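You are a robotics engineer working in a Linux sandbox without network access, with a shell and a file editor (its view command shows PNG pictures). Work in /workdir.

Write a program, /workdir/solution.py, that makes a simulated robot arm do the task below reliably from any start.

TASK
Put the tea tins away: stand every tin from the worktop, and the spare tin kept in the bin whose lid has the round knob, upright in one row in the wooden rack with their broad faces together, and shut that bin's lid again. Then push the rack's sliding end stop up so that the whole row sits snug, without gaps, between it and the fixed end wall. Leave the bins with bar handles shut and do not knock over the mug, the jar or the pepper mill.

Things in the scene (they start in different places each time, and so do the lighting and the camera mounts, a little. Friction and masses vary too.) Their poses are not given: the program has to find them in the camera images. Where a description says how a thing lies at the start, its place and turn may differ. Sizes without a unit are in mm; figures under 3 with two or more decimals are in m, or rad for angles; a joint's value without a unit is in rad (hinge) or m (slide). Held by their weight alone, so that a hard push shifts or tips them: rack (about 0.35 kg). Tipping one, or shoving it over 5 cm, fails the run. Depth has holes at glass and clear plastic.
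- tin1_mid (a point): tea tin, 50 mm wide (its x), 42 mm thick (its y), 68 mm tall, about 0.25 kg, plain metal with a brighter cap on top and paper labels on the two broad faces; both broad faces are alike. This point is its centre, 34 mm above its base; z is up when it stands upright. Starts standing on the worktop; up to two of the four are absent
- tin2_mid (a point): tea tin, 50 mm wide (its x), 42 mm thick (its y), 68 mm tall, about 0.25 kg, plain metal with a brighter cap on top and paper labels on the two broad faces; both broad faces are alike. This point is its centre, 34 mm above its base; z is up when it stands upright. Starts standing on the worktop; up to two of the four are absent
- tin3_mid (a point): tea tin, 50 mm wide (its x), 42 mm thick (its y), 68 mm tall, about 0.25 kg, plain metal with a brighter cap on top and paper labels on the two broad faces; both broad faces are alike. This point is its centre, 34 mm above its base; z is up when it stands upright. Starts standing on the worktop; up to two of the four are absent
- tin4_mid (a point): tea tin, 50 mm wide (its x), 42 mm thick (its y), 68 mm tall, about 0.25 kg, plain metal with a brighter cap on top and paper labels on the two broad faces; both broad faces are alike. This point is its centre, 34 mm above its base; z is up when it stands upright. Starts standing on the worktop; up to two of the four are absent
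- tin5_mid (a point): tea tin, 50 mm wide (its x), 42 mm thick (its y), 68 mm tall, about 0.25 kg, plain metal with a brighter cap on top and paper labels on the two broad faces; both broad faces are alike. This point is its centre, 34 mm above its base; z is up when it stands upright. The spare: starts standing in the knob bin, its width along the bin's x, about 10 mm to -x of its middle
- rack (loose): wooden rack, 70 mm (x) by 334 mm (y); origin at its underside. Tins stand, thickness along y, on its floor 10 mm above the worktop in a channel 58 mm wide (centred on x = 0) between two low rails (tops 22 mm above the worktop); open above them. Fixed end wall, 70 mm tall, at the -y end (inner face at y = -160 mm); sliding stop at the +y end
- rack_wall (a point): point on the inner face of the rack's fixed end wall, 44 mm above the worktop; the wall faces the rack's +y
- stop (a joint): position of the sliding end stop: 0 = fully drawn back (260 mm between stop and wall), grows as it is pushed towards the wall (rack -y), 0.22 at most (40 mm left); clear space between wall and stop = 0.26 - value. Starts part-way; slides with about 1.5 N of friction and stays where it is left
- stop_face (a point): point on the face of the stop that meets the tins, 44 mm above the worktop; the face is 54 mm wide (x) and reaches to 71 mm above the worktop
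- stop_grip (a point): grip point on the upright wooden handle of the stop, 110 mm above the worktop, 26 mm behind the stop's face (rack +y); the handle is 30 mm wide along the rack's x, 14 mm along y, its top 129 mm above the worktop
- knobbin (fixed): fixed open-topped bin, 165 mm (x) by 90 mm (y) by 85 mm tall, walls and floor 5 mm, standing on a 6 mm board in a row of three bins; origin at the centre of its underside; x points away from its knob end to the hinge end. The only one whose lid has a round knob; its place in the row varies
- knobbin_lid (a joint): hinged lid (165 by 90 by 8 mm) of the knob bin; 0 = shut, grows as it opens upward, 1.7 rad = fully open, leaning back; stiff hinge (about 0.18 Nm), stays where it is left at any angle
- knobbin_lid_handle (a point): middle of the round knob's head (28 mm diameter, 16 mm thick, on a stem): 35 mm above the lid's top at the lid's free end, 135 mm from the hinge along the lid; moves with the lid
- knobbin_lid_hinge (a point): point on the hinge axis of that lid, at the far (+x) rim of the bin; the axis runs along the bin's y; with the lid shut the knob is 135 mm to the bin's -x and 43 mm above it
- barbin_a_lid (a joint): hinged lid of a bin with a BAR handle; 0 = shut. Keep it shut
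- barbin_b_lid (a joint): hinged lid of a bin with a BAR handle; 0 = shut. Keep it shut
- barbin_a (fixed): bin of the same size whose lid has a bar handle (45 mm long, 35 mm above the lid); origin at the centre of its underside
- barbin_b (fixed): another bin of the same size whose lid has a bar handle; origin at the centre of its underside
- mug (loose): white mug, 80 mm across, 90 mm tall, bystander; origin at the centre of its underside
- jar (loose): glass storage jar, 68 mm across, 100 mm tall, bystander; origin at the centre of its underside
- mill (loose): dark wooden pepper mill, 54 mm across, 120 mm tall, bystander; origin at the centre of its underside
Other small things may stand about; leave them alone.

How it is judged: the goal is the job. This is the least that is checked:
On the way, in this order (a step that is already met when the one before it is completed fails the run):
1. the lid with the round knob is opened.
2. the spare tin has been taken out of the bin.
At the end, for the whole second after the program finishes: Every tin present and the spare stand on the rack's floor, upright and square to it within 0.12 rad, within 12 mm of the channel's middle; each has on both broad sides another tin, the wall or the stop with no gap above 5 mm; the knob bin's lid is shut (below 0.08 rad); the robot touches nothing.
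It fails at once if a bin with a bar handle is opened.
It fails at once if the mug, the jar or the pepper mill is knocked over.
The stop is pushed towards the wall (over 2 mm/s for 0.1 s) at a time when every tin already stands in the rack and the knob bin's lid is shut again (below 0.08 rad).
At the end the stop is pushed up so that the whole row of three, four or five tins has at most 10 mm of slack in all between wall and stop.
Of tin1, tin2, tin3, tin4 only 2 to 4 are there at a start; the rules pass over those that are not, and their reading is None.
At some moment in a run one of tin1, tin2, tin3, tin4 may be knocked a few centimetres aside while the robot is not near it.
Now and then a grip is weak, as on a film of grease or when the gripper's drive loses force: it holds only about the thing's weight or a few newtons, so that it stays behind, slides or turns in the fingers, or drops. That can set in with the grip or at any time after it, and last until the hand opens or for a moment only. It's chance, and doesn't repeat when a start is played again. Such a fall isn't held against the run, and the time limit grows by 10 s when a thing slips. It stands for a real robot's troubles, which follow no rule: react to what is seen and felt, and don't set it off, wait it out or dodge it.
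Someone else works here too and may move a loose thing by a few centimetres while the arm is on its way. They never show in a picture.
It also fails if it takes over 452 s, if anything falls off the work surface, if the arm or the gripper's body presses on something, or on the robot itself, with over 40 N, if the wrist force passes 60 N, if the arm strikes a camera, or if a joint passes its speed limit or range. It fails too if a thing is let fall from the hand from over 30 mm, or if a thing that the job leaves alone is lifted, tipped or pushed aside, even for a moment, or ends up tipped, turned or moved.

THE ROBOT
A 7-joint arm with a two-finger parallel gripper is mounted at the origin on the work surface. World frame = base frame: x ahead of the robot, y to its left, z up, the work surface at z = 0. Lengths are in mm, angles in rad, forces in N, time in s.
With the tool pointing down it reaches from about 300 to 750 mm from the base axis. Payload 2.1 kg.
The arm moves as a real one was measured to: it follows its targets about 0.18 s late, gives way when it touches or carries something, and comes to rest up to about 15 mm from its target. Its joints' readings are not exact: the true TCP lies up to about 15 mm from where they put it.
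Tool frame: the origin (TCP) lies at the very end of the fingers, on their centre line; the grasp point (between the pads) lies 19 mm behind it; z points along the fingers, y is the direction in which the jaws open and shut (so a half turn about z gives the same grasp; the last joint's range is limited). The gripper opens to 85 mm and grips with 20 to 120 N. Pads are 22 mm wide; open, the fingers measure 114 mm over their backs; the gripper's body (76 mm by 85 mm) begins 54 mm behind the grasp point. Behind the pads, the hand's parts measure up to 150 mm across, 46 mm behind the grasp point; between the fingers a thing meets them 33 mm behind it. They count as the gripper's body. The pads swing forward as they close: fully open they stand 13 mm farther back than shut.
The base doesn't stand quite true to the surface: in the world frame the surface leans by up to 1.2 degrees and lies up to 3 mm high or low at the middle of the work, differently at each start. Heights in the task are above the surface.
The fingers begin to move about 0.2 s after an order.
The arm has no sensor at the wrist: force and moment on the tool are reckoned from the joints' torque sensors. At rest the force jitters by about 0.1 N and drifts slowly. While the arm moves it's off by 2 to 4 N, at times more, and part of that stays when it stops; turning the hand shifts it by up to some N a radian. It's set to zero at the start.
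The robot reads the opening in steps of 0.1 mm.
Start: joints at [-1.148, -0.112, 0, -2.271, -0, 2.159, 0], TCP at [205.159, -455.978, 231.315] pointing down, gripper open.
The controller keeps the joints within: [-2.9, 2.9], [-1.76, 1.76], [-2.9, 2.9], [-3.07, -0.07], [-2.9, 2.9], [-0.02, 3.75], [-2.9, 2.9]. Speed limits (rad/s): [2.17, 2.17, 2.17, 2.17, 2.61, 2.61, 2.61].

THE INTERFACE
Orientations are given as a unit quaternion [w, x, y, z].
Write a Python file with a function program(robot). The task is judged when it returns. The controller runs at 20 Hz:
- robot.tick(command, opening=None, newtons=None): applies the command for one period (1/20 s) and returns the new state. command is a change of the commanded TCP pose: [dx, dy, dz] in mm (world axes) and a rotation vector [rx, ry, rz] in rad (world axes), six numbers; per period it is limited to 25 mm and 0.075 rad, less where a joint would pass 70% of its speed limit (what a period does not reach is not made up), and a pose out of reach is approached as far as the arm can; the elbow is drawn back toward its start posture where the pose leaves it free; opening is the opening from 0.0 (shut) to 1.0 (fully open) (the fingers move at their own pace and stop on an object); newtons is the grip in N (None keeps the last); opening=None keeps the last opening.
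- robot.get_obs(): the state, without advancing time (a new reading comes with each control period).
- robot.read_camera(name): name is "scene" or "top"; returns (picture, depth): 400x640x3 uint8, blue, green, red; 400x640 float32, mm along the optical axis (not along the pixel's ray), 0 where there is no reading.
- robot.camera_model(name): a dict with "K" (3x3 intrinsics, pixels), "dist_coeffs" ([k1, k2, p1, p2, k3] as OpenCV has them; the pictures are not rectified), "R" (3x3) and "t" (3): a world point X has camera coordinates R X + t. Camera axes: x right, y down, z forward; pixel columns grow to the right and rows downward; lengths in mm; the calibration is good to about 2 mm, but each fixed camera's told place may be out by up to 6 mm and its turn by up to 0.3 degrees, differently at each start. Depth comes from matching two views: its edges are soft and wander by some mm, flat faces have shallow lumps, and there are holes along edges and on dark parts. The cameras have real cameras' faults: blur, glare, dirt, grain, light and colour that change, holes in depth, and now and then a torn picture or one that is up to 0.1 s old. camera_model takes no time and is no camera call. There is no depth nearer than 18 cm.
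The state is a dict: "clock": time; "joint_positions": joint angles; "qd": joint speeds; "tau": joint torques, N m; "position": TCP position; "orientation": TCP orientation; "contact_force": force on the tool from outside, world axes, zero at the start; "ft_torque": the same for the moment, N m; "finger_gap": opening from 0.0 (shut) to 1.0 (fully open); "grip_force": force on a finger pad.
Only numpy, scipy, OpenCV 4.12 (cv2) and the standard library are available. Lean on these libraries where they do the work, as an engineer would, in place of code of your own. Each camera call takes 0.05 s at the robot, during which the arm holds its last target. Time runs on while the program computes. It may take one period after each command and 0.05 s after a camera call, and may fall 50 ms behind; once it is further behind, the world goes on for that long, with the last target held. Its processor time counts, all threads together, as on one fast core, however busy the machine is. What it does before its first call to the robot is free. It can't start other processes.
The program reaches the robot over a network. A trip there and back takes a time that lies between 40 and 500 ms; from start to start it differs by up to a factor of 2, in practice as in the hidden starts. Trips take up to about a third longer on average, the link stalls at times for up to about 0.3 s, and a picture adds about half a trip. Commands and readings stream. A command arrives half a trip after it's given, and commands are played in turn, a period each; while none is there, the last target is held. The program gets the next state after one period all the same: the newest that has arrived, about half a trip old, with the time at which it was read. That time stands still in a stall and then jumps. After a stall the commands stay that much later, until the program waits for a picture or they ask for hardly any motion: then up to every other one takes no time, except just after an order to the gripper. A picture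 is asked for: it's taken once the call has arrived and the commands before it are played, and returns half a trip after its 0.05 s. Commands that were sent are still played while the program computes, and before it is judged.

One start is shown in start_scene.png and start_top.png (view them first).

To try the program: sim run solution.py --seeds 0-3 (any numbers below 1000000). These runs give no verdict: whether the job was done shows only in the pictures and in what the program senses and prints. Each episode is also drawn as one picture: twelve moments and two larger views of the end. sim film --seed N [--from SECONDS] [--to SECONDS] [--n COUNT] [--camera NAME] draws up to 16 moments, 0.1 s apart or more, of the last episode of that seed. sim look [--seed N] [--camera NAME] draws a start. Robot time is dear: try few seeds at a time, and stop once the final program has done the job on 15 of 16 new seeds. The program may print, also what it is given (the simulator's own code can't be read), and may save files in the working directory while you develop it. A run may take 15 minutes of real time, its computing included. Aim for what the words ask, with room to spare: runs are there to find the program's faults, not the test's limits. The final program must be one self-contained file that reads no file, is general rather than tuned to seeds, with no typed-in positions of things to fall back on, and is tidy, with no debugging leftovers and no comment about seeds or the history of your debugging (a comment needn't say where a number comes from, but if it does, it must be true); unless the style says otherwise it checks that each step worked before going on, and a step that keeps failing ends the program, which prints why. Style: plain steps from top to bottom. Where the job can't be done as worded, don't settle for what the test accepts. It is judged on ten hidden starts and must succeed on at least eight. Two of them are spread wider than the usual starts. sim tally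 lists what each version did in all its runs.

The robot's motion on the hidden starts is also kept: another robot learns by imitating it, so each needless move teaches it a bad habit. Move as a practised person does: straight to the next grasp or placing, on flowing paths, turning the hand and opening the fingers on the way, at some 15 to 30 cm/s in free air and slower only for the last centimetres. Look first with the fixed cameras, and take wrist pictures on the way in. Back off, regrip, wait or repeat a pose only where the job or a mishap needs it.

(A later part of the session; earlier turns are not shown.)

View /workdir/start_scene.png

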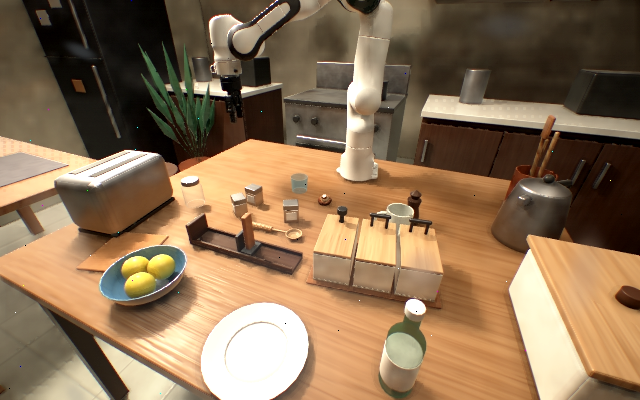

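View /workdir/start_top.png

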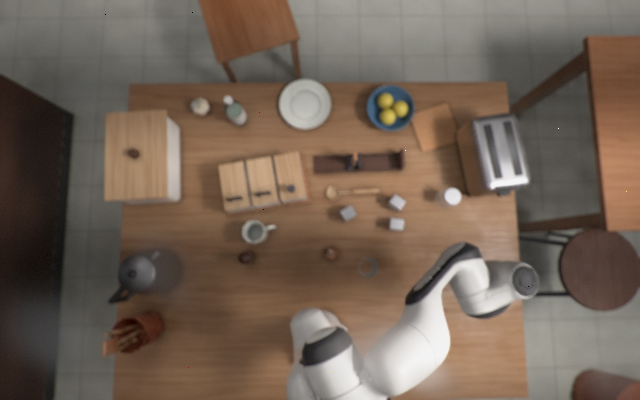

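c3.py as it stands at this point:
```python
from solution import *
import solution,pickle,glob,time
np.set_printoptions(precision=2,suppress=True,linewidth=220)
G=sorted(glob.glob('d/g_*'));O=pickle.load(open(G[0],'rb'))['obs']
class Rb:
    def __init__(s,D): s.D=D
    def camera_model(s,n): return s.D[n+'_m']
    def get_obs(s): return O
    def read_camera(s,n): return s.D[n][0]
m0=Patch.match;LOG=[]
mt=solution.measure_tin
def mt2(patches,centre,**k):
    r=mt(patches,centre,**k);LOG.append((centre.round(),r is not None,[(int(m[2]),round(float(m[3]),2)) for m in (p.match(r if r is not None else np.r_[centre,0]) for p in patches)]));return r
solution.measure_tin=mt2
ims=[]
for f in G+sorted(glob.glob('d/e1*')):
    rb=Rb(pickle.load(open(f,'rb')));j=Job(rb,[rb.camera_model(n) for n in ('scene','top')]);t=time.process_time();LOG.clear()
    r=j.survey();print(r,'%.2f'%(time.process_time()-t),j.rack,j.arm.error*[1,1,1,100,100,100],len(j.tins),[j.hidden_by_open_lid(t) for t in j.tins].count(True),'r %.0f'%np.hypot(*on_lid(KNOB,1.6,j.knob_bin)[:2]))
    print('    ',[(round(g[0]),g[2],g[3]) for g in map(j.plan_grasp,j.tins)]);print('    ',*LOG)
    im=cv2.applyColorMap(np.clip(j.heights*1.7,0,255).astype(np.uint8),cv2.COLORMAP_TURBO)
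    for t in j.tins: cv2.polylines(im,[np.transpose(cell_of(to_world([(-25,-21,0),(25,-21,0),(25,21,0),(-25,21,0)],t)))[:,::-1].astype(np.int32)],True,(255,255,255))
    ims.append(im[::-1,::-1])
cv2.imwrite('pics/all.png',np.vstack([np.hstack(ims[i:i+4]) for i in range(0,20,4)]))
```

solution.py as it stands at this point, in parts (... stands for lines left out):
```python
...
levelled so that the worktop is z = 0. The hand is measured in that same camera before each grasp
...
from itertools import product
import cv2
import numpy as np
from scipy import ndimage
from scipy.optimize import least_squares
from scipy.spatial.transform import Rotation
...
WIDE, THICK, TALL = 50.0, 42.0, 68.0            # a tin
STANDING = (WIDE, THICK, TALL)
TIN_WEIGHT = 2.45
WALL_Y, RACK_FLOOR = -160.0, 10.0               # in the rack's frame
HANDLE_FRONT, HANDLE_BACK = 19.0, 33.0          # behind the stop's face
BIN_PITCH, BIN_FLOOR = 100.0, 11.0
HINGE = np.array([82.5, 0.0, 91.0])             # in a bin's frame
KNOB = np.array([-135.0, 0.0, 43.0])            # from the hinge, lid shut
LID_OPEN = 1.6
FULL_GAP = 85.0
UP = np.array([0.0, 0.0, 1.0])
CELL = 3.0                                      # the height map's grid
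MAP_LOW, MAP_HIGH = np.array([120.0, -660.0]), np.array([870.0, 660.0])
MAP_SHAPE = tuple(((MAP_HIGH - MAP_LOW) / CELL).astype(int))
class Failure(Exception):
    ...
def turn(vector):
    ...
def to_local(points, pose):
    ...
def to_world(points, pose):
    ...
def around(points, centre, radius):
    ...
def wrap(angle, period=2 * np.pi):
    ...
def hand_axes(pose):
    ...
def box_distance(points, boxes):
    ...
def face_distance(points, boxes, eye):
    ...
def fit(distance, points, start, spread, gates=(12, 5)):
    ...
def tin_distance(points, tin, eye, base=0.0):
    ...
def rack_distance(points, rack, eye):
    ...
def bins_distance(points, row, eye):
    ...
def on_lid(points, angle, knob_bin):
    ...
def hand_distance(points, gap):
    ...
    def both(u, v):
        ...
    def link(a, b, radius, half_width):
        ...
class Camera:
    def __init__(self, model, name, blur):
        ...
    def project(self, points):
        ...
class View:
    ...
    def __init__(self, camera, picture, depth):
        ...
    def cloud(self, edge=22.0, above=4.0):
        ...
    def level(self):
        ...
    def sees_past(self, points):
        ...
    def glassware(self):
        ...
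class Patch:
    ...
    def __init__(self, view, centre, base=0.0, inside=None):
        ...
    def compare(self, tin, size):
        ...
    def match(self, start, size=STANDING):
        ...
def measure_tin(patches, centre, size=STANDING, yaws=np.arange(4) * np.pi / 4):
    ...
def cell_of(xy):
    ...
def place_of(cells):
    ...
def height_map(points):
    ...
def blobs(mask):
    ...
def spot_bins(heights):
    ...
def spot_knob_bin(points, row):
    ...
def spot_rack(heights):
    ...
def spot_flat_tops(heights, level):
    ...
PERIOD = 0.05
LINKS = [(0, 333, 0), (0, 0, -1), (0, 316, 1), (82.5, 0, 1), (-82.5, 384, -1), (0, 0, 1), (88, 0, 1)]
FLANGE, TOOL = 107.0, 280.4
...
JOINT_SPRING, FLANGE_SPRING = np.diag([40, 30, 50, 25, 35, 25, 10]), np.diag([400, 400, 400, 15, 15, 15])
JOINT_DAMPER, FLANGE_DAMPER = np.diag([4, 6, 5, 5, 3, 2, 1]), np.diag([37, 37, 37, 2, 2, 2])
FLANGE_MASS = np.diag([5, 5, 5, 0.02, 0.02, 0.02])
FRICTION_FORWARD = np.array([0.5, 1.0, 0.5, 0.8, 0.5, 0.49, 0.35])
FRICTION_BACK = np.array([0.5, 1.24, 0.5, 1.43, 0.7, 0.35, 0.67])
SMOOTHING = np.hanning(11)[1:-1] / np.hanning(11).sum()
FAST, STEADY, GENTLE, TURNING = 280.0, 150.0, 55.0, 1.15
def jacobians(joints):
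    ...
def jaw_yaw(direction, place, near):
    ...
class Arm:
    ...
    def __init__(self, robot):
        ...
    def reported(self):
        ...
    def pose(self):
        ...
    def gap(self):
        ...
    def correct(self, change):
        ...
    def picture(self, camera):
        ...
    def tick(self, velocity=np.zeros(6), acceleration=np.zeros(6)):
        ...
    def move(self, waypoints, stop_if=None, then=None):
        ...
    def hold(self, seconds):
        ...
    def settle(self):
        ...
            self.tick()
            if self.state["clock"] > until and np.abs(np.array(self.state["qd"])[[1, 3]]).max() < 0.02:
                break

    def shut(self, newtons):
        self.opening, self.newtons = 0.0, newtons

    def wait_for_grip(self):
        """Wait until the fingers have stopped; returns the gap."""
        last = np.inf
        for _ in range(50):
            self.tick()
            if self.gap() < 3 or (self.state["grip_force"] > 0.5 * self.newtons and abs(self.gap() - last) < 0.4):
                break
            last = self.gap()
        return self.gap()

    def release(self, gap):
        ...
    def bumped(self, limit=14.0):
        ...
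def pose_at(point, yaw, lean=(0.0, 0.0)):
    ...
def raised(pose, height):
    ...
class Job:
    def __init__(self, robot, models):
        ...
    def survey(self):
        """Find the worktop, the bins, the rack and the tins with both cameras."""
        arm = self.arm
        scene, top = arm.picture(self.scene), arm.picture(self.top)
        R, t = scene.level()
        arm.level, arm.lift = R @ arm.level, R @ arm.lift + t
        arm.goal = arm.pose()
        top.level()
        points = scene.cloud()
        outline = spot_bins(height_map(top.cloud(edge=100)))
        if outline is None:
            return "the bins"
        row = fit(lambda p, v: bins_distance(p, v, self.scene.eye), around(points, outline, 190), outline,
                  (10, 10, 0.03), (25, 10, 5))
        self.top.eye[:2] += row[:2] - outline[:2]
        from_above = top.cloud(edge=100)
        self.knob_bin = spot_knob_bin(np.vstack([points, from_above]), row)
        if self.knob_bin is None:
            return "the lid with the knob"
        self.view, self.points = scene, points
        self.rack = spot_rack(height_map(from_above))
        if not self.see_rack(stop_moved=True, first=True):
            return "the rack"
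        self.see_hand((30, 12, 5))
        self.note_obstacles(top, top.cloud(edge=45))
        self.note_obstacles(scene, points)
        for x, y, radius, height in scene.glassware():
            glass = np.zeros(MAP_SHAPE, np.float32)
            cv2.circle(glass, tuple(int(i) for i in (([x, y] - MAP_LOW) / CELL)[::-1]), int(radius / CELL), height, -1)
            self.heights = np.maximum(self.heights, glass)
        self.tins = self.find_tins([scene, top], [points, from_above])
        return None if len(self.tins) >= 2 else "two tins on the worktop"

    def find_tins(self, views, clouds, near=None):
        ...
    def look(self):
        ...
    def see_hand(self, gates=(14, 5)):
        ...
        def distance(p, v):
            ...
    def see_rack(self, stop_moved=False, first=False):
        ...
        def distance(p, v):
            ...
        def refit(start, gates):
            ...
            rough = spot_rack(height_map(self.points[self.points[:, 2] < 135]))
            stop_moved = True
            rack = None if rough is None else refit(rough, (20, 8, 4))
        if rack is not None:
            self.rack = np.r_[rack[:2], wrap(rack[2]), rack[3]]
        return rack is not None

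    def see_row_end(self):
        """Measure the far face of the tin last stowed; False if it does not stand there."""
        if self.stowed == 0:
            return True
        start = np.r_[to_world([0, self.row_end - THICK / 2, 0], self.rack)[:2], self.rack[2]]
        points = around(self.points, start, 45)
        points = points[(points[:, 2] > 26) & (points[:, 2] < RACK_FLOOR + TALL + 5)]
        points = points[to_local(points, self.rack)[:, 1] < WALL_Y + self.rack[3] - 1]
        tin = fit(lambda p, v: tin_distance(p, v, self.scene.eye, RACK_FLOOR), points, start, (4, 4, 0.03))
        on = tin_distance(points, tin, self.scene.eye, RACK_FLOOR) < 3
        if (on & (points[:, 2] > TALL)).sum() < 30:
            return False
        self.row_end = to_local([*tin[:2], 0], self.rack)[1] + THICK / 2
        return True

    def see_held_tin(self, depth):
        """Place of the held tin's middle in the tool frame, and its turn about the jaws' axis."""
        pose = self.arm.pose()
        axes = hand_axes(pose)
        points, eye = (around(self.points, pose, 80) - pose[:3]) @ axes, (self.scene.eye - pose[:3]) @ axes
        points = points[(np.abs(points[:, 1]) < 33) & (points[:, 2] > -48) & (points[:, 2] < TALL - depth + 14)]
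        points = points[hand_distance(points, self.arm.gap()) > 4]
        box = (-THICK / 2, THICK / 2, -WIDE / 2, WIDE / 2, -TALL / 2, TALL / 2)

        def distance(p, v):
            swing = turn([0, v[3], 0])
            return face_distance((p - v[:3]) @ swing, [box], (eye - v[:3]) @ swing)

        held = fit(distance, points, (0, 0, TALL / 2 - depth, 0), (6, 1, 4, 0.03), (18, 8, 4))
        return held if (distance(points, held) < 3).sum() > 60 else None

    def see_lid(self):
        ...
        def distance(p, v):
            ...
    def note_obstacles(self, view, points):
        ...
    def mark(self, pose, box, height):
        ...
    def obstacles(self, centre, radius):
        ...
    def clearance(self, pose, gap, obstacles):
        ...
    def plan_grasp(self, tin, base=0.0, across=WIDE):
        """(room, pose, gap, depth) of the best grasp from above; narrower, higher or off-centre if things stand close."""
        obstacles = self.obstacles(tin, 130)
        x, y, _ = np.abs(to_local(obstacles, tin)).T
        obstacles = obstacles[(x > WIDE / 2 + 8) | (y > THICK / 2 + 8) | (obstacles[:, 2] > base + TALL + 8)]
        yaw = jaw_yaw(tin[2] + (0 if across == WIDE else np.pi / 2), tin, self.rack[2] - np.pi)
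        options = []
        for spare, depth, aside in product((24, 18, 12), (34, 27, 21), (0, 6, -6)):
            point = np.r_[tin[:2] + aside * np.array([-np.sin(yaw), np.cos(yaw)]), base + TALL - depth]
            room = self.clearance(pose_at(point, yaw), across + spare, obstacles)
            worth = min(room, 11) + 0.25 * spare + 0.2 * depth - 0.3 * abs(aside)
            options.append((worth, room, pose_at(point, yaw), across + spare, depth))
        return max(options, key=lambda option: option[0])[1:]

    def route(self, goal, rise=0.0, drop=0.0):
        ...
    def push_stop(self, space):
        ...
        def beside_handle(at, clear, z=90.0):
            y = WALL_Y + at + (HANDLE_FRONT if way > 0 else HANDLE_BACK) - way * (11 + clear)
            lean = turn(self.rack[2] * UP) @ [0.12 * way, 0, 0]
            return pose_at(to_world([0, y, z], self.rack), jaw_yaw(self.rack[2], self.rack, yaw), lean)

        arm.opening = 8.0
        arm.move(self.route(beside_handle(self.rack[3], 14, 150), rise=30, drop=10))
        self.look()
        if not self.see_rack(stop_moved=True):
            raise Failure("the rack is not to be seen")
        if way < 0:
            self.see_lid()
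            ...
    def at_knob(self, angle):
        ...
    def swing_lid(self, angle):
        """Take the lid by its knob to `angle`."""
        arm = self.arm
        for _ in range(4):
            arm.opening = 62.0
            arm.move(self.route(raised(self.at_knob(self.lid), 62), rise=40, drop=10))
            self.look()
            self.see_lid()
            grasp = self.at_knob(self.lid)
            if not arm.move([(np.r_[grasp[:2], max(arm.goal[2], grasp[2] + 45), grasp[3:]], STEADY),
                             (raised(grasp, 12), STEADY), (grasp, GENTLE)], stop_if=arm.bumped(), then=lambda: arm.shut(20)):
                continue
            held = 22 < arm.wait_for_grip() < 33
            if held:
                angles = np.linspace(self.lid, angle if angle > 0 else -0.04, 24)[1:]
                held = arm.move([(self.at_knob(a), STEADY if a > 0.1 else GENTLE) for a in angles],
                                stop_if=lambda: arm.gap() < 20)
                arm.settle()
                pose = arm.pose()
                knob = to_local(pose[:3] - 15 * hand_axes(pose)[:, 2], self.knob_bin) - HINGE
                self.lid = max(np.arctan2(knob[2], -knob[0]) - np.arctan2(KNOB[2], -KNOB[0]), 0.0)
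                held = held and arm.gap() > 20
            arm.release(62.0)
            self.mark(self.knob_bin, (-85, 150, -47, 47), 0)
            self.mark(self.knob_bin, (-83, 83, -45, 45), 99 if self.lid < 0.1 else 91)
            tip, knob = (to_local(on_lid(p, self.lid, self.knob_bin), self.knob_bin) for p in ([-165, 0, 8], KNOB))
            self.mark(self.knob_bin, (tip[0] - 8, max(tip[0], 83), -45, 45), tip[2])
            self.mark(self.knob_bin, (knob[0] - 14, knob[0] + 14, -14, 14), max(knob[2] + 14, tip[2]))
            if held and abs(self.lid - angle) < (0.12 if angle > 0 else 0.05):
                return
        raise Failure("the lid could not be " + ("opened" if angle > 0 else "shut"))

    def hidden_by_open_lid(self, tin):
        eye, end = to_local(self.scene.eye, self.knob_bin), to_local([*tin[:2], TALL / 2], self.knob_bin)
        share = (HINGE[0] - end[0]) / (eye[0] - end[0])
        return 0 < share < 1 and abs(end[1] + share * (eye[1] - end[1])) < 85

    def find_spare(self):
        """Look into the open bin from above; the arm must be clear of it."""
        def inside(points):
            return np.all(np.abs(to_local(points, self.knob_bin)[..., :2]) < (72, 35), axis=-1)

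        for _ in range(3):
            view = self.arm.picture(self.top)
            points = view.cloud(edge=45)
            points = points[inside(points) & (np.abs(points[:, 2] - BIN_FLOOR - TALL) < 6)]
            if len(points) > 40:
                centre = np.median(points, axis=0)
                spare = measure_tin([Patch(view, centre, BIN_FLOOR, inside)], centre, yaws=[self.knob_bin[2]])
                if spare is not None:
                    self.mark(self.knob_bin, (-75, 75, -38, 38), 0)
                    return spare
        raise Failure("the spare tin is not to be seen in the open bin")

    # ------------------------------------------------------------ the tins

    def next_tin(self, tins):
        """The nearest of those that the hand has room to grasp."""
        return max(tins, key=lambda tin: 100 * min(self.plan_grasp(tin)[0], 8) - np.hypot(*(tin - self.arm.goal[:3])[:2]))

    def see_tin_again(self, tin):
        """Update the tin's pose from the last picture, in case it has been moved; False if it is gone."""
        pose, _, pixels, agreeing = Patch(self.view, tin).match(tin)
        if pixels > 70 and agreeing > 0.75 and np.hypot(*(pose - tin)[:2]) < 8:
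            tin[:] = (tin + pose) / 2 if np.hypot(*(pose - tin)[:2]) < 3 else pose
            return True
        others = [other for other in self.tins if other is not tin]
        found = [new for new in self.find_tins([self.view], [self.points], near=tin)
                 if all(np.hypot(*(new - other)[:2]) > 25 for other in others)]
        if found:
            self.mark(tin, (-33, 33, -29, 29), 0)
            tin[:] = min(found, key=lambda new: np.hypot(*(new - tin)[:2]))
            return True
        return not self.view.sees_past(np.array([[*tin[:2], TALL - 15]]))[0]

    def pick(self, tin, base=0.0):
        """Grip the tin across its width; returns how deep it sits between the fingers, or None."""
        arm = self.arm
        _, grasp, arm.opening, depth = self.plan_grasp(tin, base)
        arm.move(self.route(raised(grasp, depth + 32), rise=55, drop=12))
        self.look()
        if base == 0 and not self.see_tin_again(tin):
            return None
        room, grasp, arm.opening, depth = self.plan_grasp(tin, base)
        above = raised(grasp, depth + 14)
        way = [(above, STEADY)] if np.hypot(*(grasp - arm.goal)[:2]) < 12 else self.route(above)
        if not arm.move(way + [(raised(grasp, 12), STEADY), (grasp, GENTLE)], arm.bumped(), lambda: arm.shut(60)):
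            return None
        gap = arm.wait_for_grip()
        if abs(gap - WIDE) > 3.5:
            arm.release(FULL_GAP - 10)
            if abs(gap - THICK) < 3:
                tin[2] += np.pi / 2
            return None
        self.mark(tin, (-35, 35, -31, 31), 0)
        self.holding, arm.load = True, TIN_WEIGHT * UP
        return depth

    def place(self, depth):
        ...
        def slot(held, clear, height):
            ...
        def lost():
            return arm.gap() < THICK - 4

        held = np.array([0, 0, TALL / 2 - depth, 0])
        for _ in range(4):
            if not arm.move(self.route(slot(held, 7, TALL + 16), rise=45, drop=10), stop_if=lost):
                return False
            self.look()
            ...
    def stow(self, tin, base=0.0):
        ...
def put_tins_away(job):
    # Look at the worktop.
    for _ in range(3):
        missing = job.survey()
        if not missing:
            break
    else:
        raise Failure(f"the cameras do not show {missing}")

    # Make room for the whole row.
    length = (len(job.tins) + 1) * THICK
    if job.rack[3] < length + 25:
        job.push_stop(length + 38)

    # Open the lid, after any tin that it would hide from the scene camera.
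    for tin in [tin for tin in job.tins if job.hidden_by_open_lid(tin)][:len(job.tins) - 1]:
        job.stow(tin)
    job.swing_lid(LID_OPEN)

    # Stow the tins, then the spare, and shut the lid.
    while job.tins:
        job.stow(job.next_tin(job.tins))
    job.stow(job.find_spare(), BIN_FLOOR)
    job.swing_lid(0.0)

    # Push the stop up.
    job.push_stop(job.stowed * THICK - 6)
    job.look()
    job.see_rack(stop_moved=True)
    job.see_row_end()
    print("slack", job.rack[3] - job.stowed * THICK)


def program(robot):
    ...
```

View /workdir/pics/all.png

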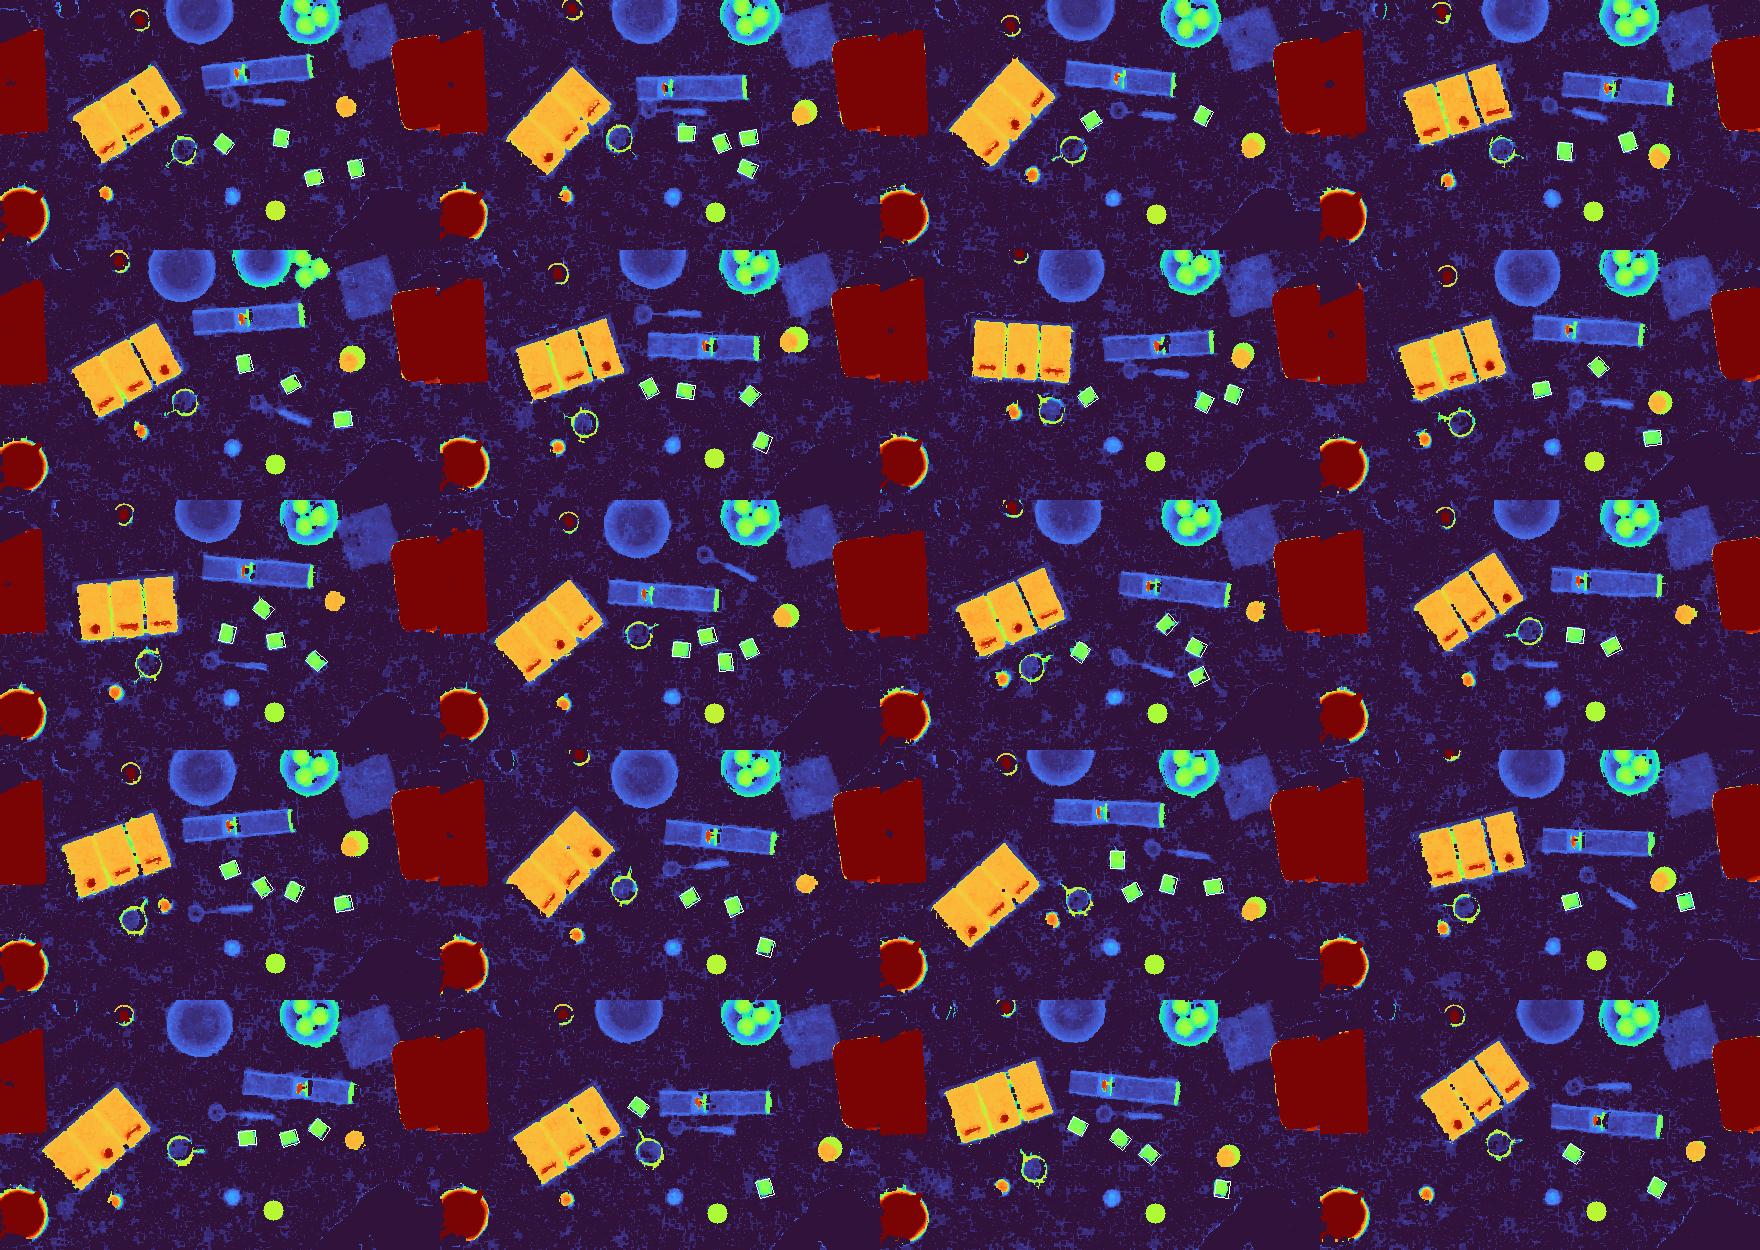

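```bash
cd /workdir; python3 - <<'E'
s=open('solution.py').read()
s=s.replace("""        obstacles = obstacles[(x > WIDE / 2 + 8) | (y > THICK / 2 + 8) | (obstacles[:, 2] > base + TALL + 8)]
""","""        obstacles = obstacles[(x > WIDE / 2 + 15) | (y > THICK / 2 + 15) | (obstacles[:, 2] > base + TALL + 8)]
        outline = list(product(np.linspace(-WIDE / 2, WIDE / 2, 6), np.linspace(-THICK / 2, THICK / 2, 5), [TALL]))
        obstacles = np.vstack([obstacles] + [to_world(outline, other) for other in self.tins if other is not tin])
""")
s=s.replace("top.cloud(edge=45))\n        self.note_obstacles(scene","top.cloud(edge=35))\n        self.note_obstacles(scene")
s=s.replace("""            glass = np.zeros(MAP_SHAPE, np.float32)
            cv2.circle(glass, tuple(int(i) for i in (([x, y] - MAP_LOW) / CELL)[::-1]), int(radius / CELL), height, -1)
            self.heights = np.maximum(self.heights, glass)
""","""            row, column = cell_of(np.array([x, y]))
            if self.heights[row, column] < 30:
                cv2.circle(self.heights, (int(column), int(row)), int(radius / CELL), float(height), -1)
""")
open('solution.py','w').write(s)
E
python3 c3.py | grep '^     \[' 
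cat > wrap.txt <<'E'


# ---- dev recorder
import pickle as _pk, time as _t, traceback as _tb
np.set_printoptions(precision=2, suppress=True, linewidth=200)
_LOG = {'ticks': [], 'pics': [], 'ev': []}
_J = []
def _say(*a):
    s = '%5.1f ' % _J[0].arm.state['clock'] + ' '.join(str(x) for x in a); _LOG['ev'].append(s)
def _f(x):
    if isinstance(x, (float, np.floating)): return round(float(x), 2)
    return x
def _wrap(cls, name, extra=None, pre=False):
    f = getattr(cls, name)
    def g(self, *a, **k):
        if cls is Job and not _J: _J.append(self)
        if pre: _say('>>', name, *[_f(x) for x in a if isinstance(x, (float, int, np.ndarray))])
        t0 = _t.process_time(); r = f(self, *a, **k)
        if extra: _say(name, _f(r), *[_f(x) for x in extra(self, *a)], 'cpu %.2f' % (_t.process_time() - t0) if name.startswith('see') else '')
        return r
    setattr(cls, name, g)
_E = np.array([1, 1, 1, 100, 100, 100])
_wrap(Job, 'survey', lambda s: (s.rack, s.knob_bin, s.tins))
_wrap(Job, 'see_hand', lambda s, *a: (s.arm.error * _E, 'track', (s.arm.pose() - s.arm.goal) * _E))
_wrap(Job, 'see_rack', lambda s, *a: (s.rack * [1, 1, 100, 1],))
_wrap(Job, 'see_row_end', lambda s, *a: (s.row_end - WALL_Y, s.stowed * 42))
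_wrap(Job, 'see_held_tin', lambda s, *a: ())
_wrap(Job, 'see_lid', lambda s, *a: (s.lid,))
_wrap(Job, 'see_tin_again', lambda s, t: (t,))
_wrap(Job, 'find_spare', lambda s: ())
for _n in ('push_stop', 'swing_lid', 'pick', 'place', 'recover', 'stand_up', 'set_down'):
    if hasattr(Job, _n): _wrap(Job, _n, lambda s, *a: (s.lid,), True)
_wrap(Arm, 'wait_for_grip', lambda s: (s.state['grip_force'], 'track', (s.pose() - s.goal) * _E))
_wrap(Arm, 'settle', lambda s: ('track', (s.pose() - s.goal) * _E, 'F', s.state['contact_force'], s.gap()))
_mv = Arm.move
def _move(self, *a, **k):
    r = _mv(self, *a, **k)
    if not r: _say('MOVE STOPPED', self.goal, self.state['contact_force'], self.gap())
    return r
Arm.move = _move
_tk = Arm.tick
def _tick(self, *a):
    _tk(self, *a); _LOG['ticks'].append((self.goal.copy(), self.pose(), self.state, self.opening, self.error.copy()))
Arm.tick = _tick
_pc = Arm.picture
def _picture(self, cam):
    v = _pc(self, cam)
    _LOG['pics'].append((cam.name, v.picture, v.depth, self.state, self.pose(), cam.R.copy(), cam.eye.copy(), len(_LOG['ticks'])))
    return v
Arm.picture = _picture
_prog = program
def program(robot):
    _LOG['models'] = {n: robot.camera_model(n) for n in ('scene', 'top')}
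    try: _prog(robot)
    except Exception: print(_tb.format_exc())
    fn = '/workdir/d/r_%d.pkl' % (_t.time() * 1000 % 1e8)
    _pk.dump(_LOG, open(fn, 'wb')); open(fn[:-3] + 'txt', 'w').write('\n'.join(_LOG['ev']) + '\n'); print(fn)
E
cat > go.sh <<'E'
#!/bin/bash
cd /workdir; cat solution.py wrap.txt $2 > dev.py; sim run dev.py --seeds $1 > out.txt; cat out.txt
E
chmod +x go.sh; ./go.sh 0; cat $(grep -o '/workdir/d/r_[0-9]*' out.txt).txt
```

```text
     [(-3, 74.0, 34), (50, 74.0, 34), (41, 74.0, 34), (50, 74.0, 34)]
     [(21, 74.0, 34), (10, 74.0, 27), (1, 74.0, 34), (16, 74.0, 34)]
     [(11, 74.0, 21), (50, 74.0, 34)]
     [(50, 74.0, 34), (28, 74.0, 34)]
     [(50, 74.0, 34), (8, 74.0, 27), (45, 74.0, 34)]
     [(50, 74.0, 34), (50, 74.0, 34), (-10, 74.0, 34), (3, 74.0, 34)]
     [(26, 74.0, 34), (24, 74.0, 34), (12, 74.0, 34)]
     [(24, 74.0, 34), (46, 74.0, 34), (31, 74.0, 34)]
     [(38, 74.0, 34), (48, 74.0, 34), (32, 74.0, 34), (-2, 74.0, 34)]
     [(16, 74.0, 34), (10, 74.0, 34), (37, 74.0, 34), (5, 74.0, 34)]
     [(-2, 74.0, 34), (50, 74.0, 34), (24, 74.0, 34), (30, 74.0, 34)]
     [(-6, 74.0, 34), (18, 74.0, 34)]
     [(20, 74.0, 34), (4, 74.0, 34), (22, 74.0, 34), (34, 74.0, 34)]
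     [(26, 74.0, 34), (3, 74.0, 34), (-4, 74.0, 34)]
     [(23, 74.0, 34), (46, 74.0, 34), (46, 74.0, 34), (-5, 74.0, 34)]
     [(11, 74.0, 34), (9, 74.0, 27)]
     [(31, 74.0, 34), (11, 74.0, 34), (14, 74.0, 34)]
     [(50, 74.0, 34), (27, 74.0, 34)]
     [(1, 68.0, 34), (14, 74.0, 34), (14, 74.0, 34), (19, 74.0, 34)]
     [(41, 74.0, 34), (43, 74.0, 34)]
     [(42, 74.0, 34), (-6, 74.0, 34), (27, 74.0, 34)]
     [(37, 74.0, 34), (31, 74.0, 34), (28, 74.0, 34), (0, 74.0, 34)]
seed 0: stopped at 55.73 s: the force at the wrist passed 60 N (55.73 s, 0.88 s of it while the program computed)
  peaks (forces smoothed over 0.04 s; joint_speed as a share of its limit): {'wrist_N': 60.03, 'joint_speed': 0.5}; upsets: ['tin3 knocked at 49.5 s']
seed 0 drawn, picture: /workdir/pics/film_23_0.png
1 run
cat: .txt: No such file or directory
```

View /workdir/pics/film_23_0.png

```bash
cd /workdir; sim film --seed 0 --from 50 --to 55.7 --n 12; cat >> c3.py <<'E'
for f in (G[0],G[5],G[11]):
    rb=Rb(pickle.load(open(f,'rb')));j=Job(rb,[rb.camera_model(n) for n in ('scene','top')]);j.survey()
    for t in j.tins:
        o=to_local(j.obstacles(t,62),t);o=o[((abs(o[:,0])>40)|(abs(o[:,1])>36)|(o[:,2]>76))&(o[:,2]>30)];print('X',t,o[:8].round().tolist())
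E
python3 c3.py | grep ^X
```

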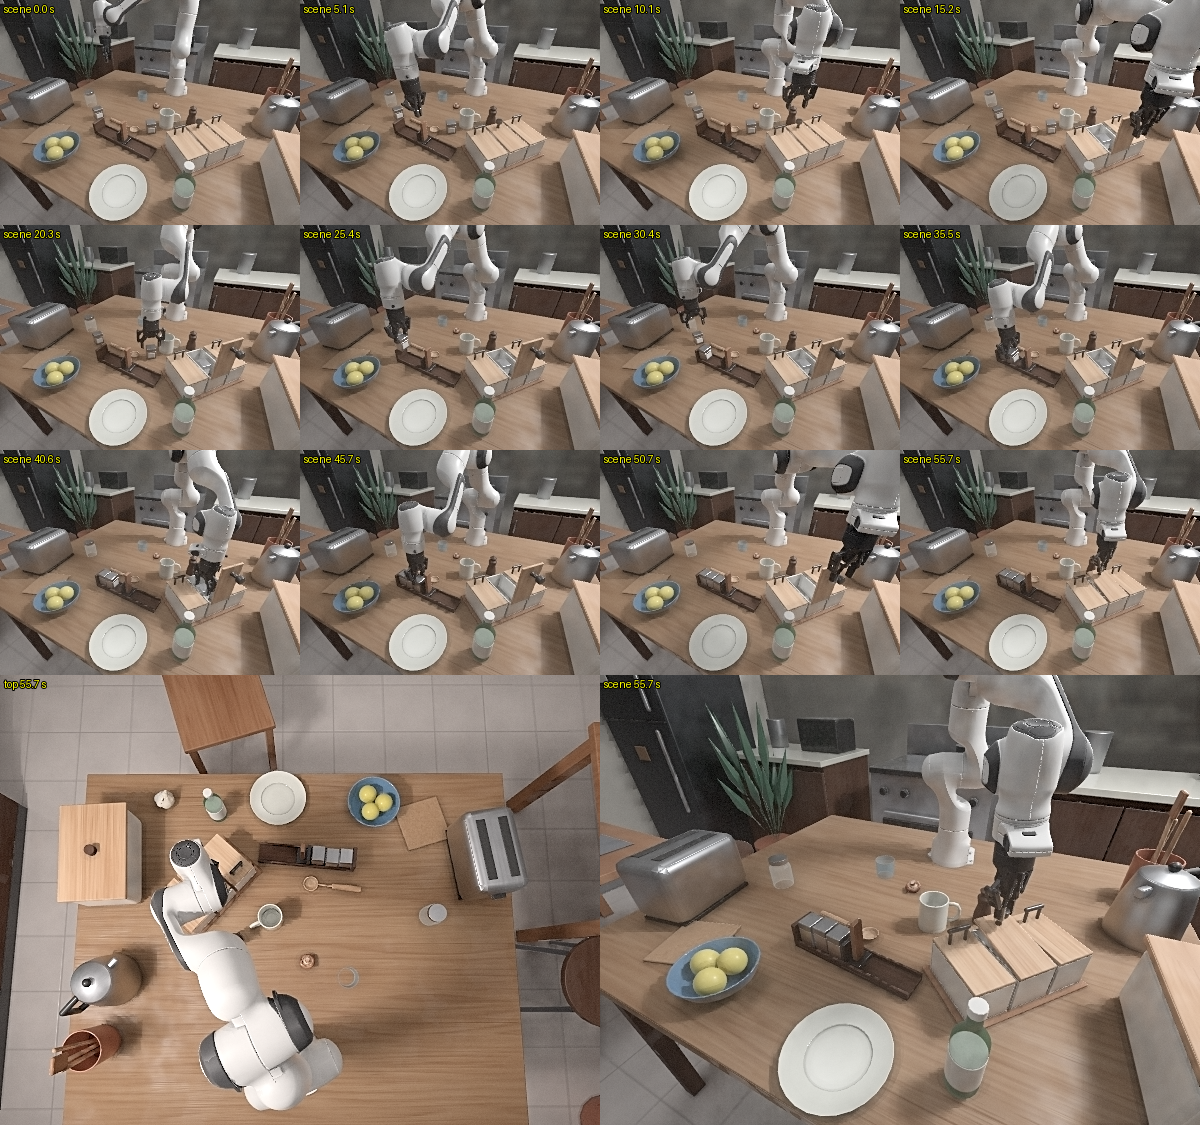

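```text
picture: /workdir/pics/part_0_0.png
X [ 336.01 -281.42    1.8 ] [[-12.0, -2.0, 77.0], [-4.0, -7.0, 76.0], [-17.0, -10.0, 79.0]]
X [ 363.03 -408.37    0.21] []
X [437.49 -12.29   0.88] []
X [ 454.52 -184.08    2.98] []
X [ 292.18 -309.3    -0.4 ] []
X [ 432.25 -270.59    2.38] []
X [445.54 -78.06   1.45] [[4.0, 7.0, 76.0], [4.0, 4.0, 76.0], [5.0, 1.0, 76.0], [5.0, -2.0, 77.0], [5.0, -5.0, 77.0], [6.0, -8.0, 77.0], [6.0, -11.0, 77.0]]
X [454.12  31.61   0.5 ] [[5.0, 8.0, 76.0]]
X [ 429.23 -214.22    2.05] [[-11.0, 11.0, 77.0], [-9.0, 10.0, 77.0], [-6.0, 8.0, 77.0], [-13.0, 9.0, 76.0], [-10.0, 7.0, 76.0], [-7.0, 6.0, 76.0], [-5.0, 4.0, 78.0], [-1.0, -1.0, 78.0]]
X [ 462.77 -106.38    1.48] []
```

View /workdir/pics/part_0_0.png

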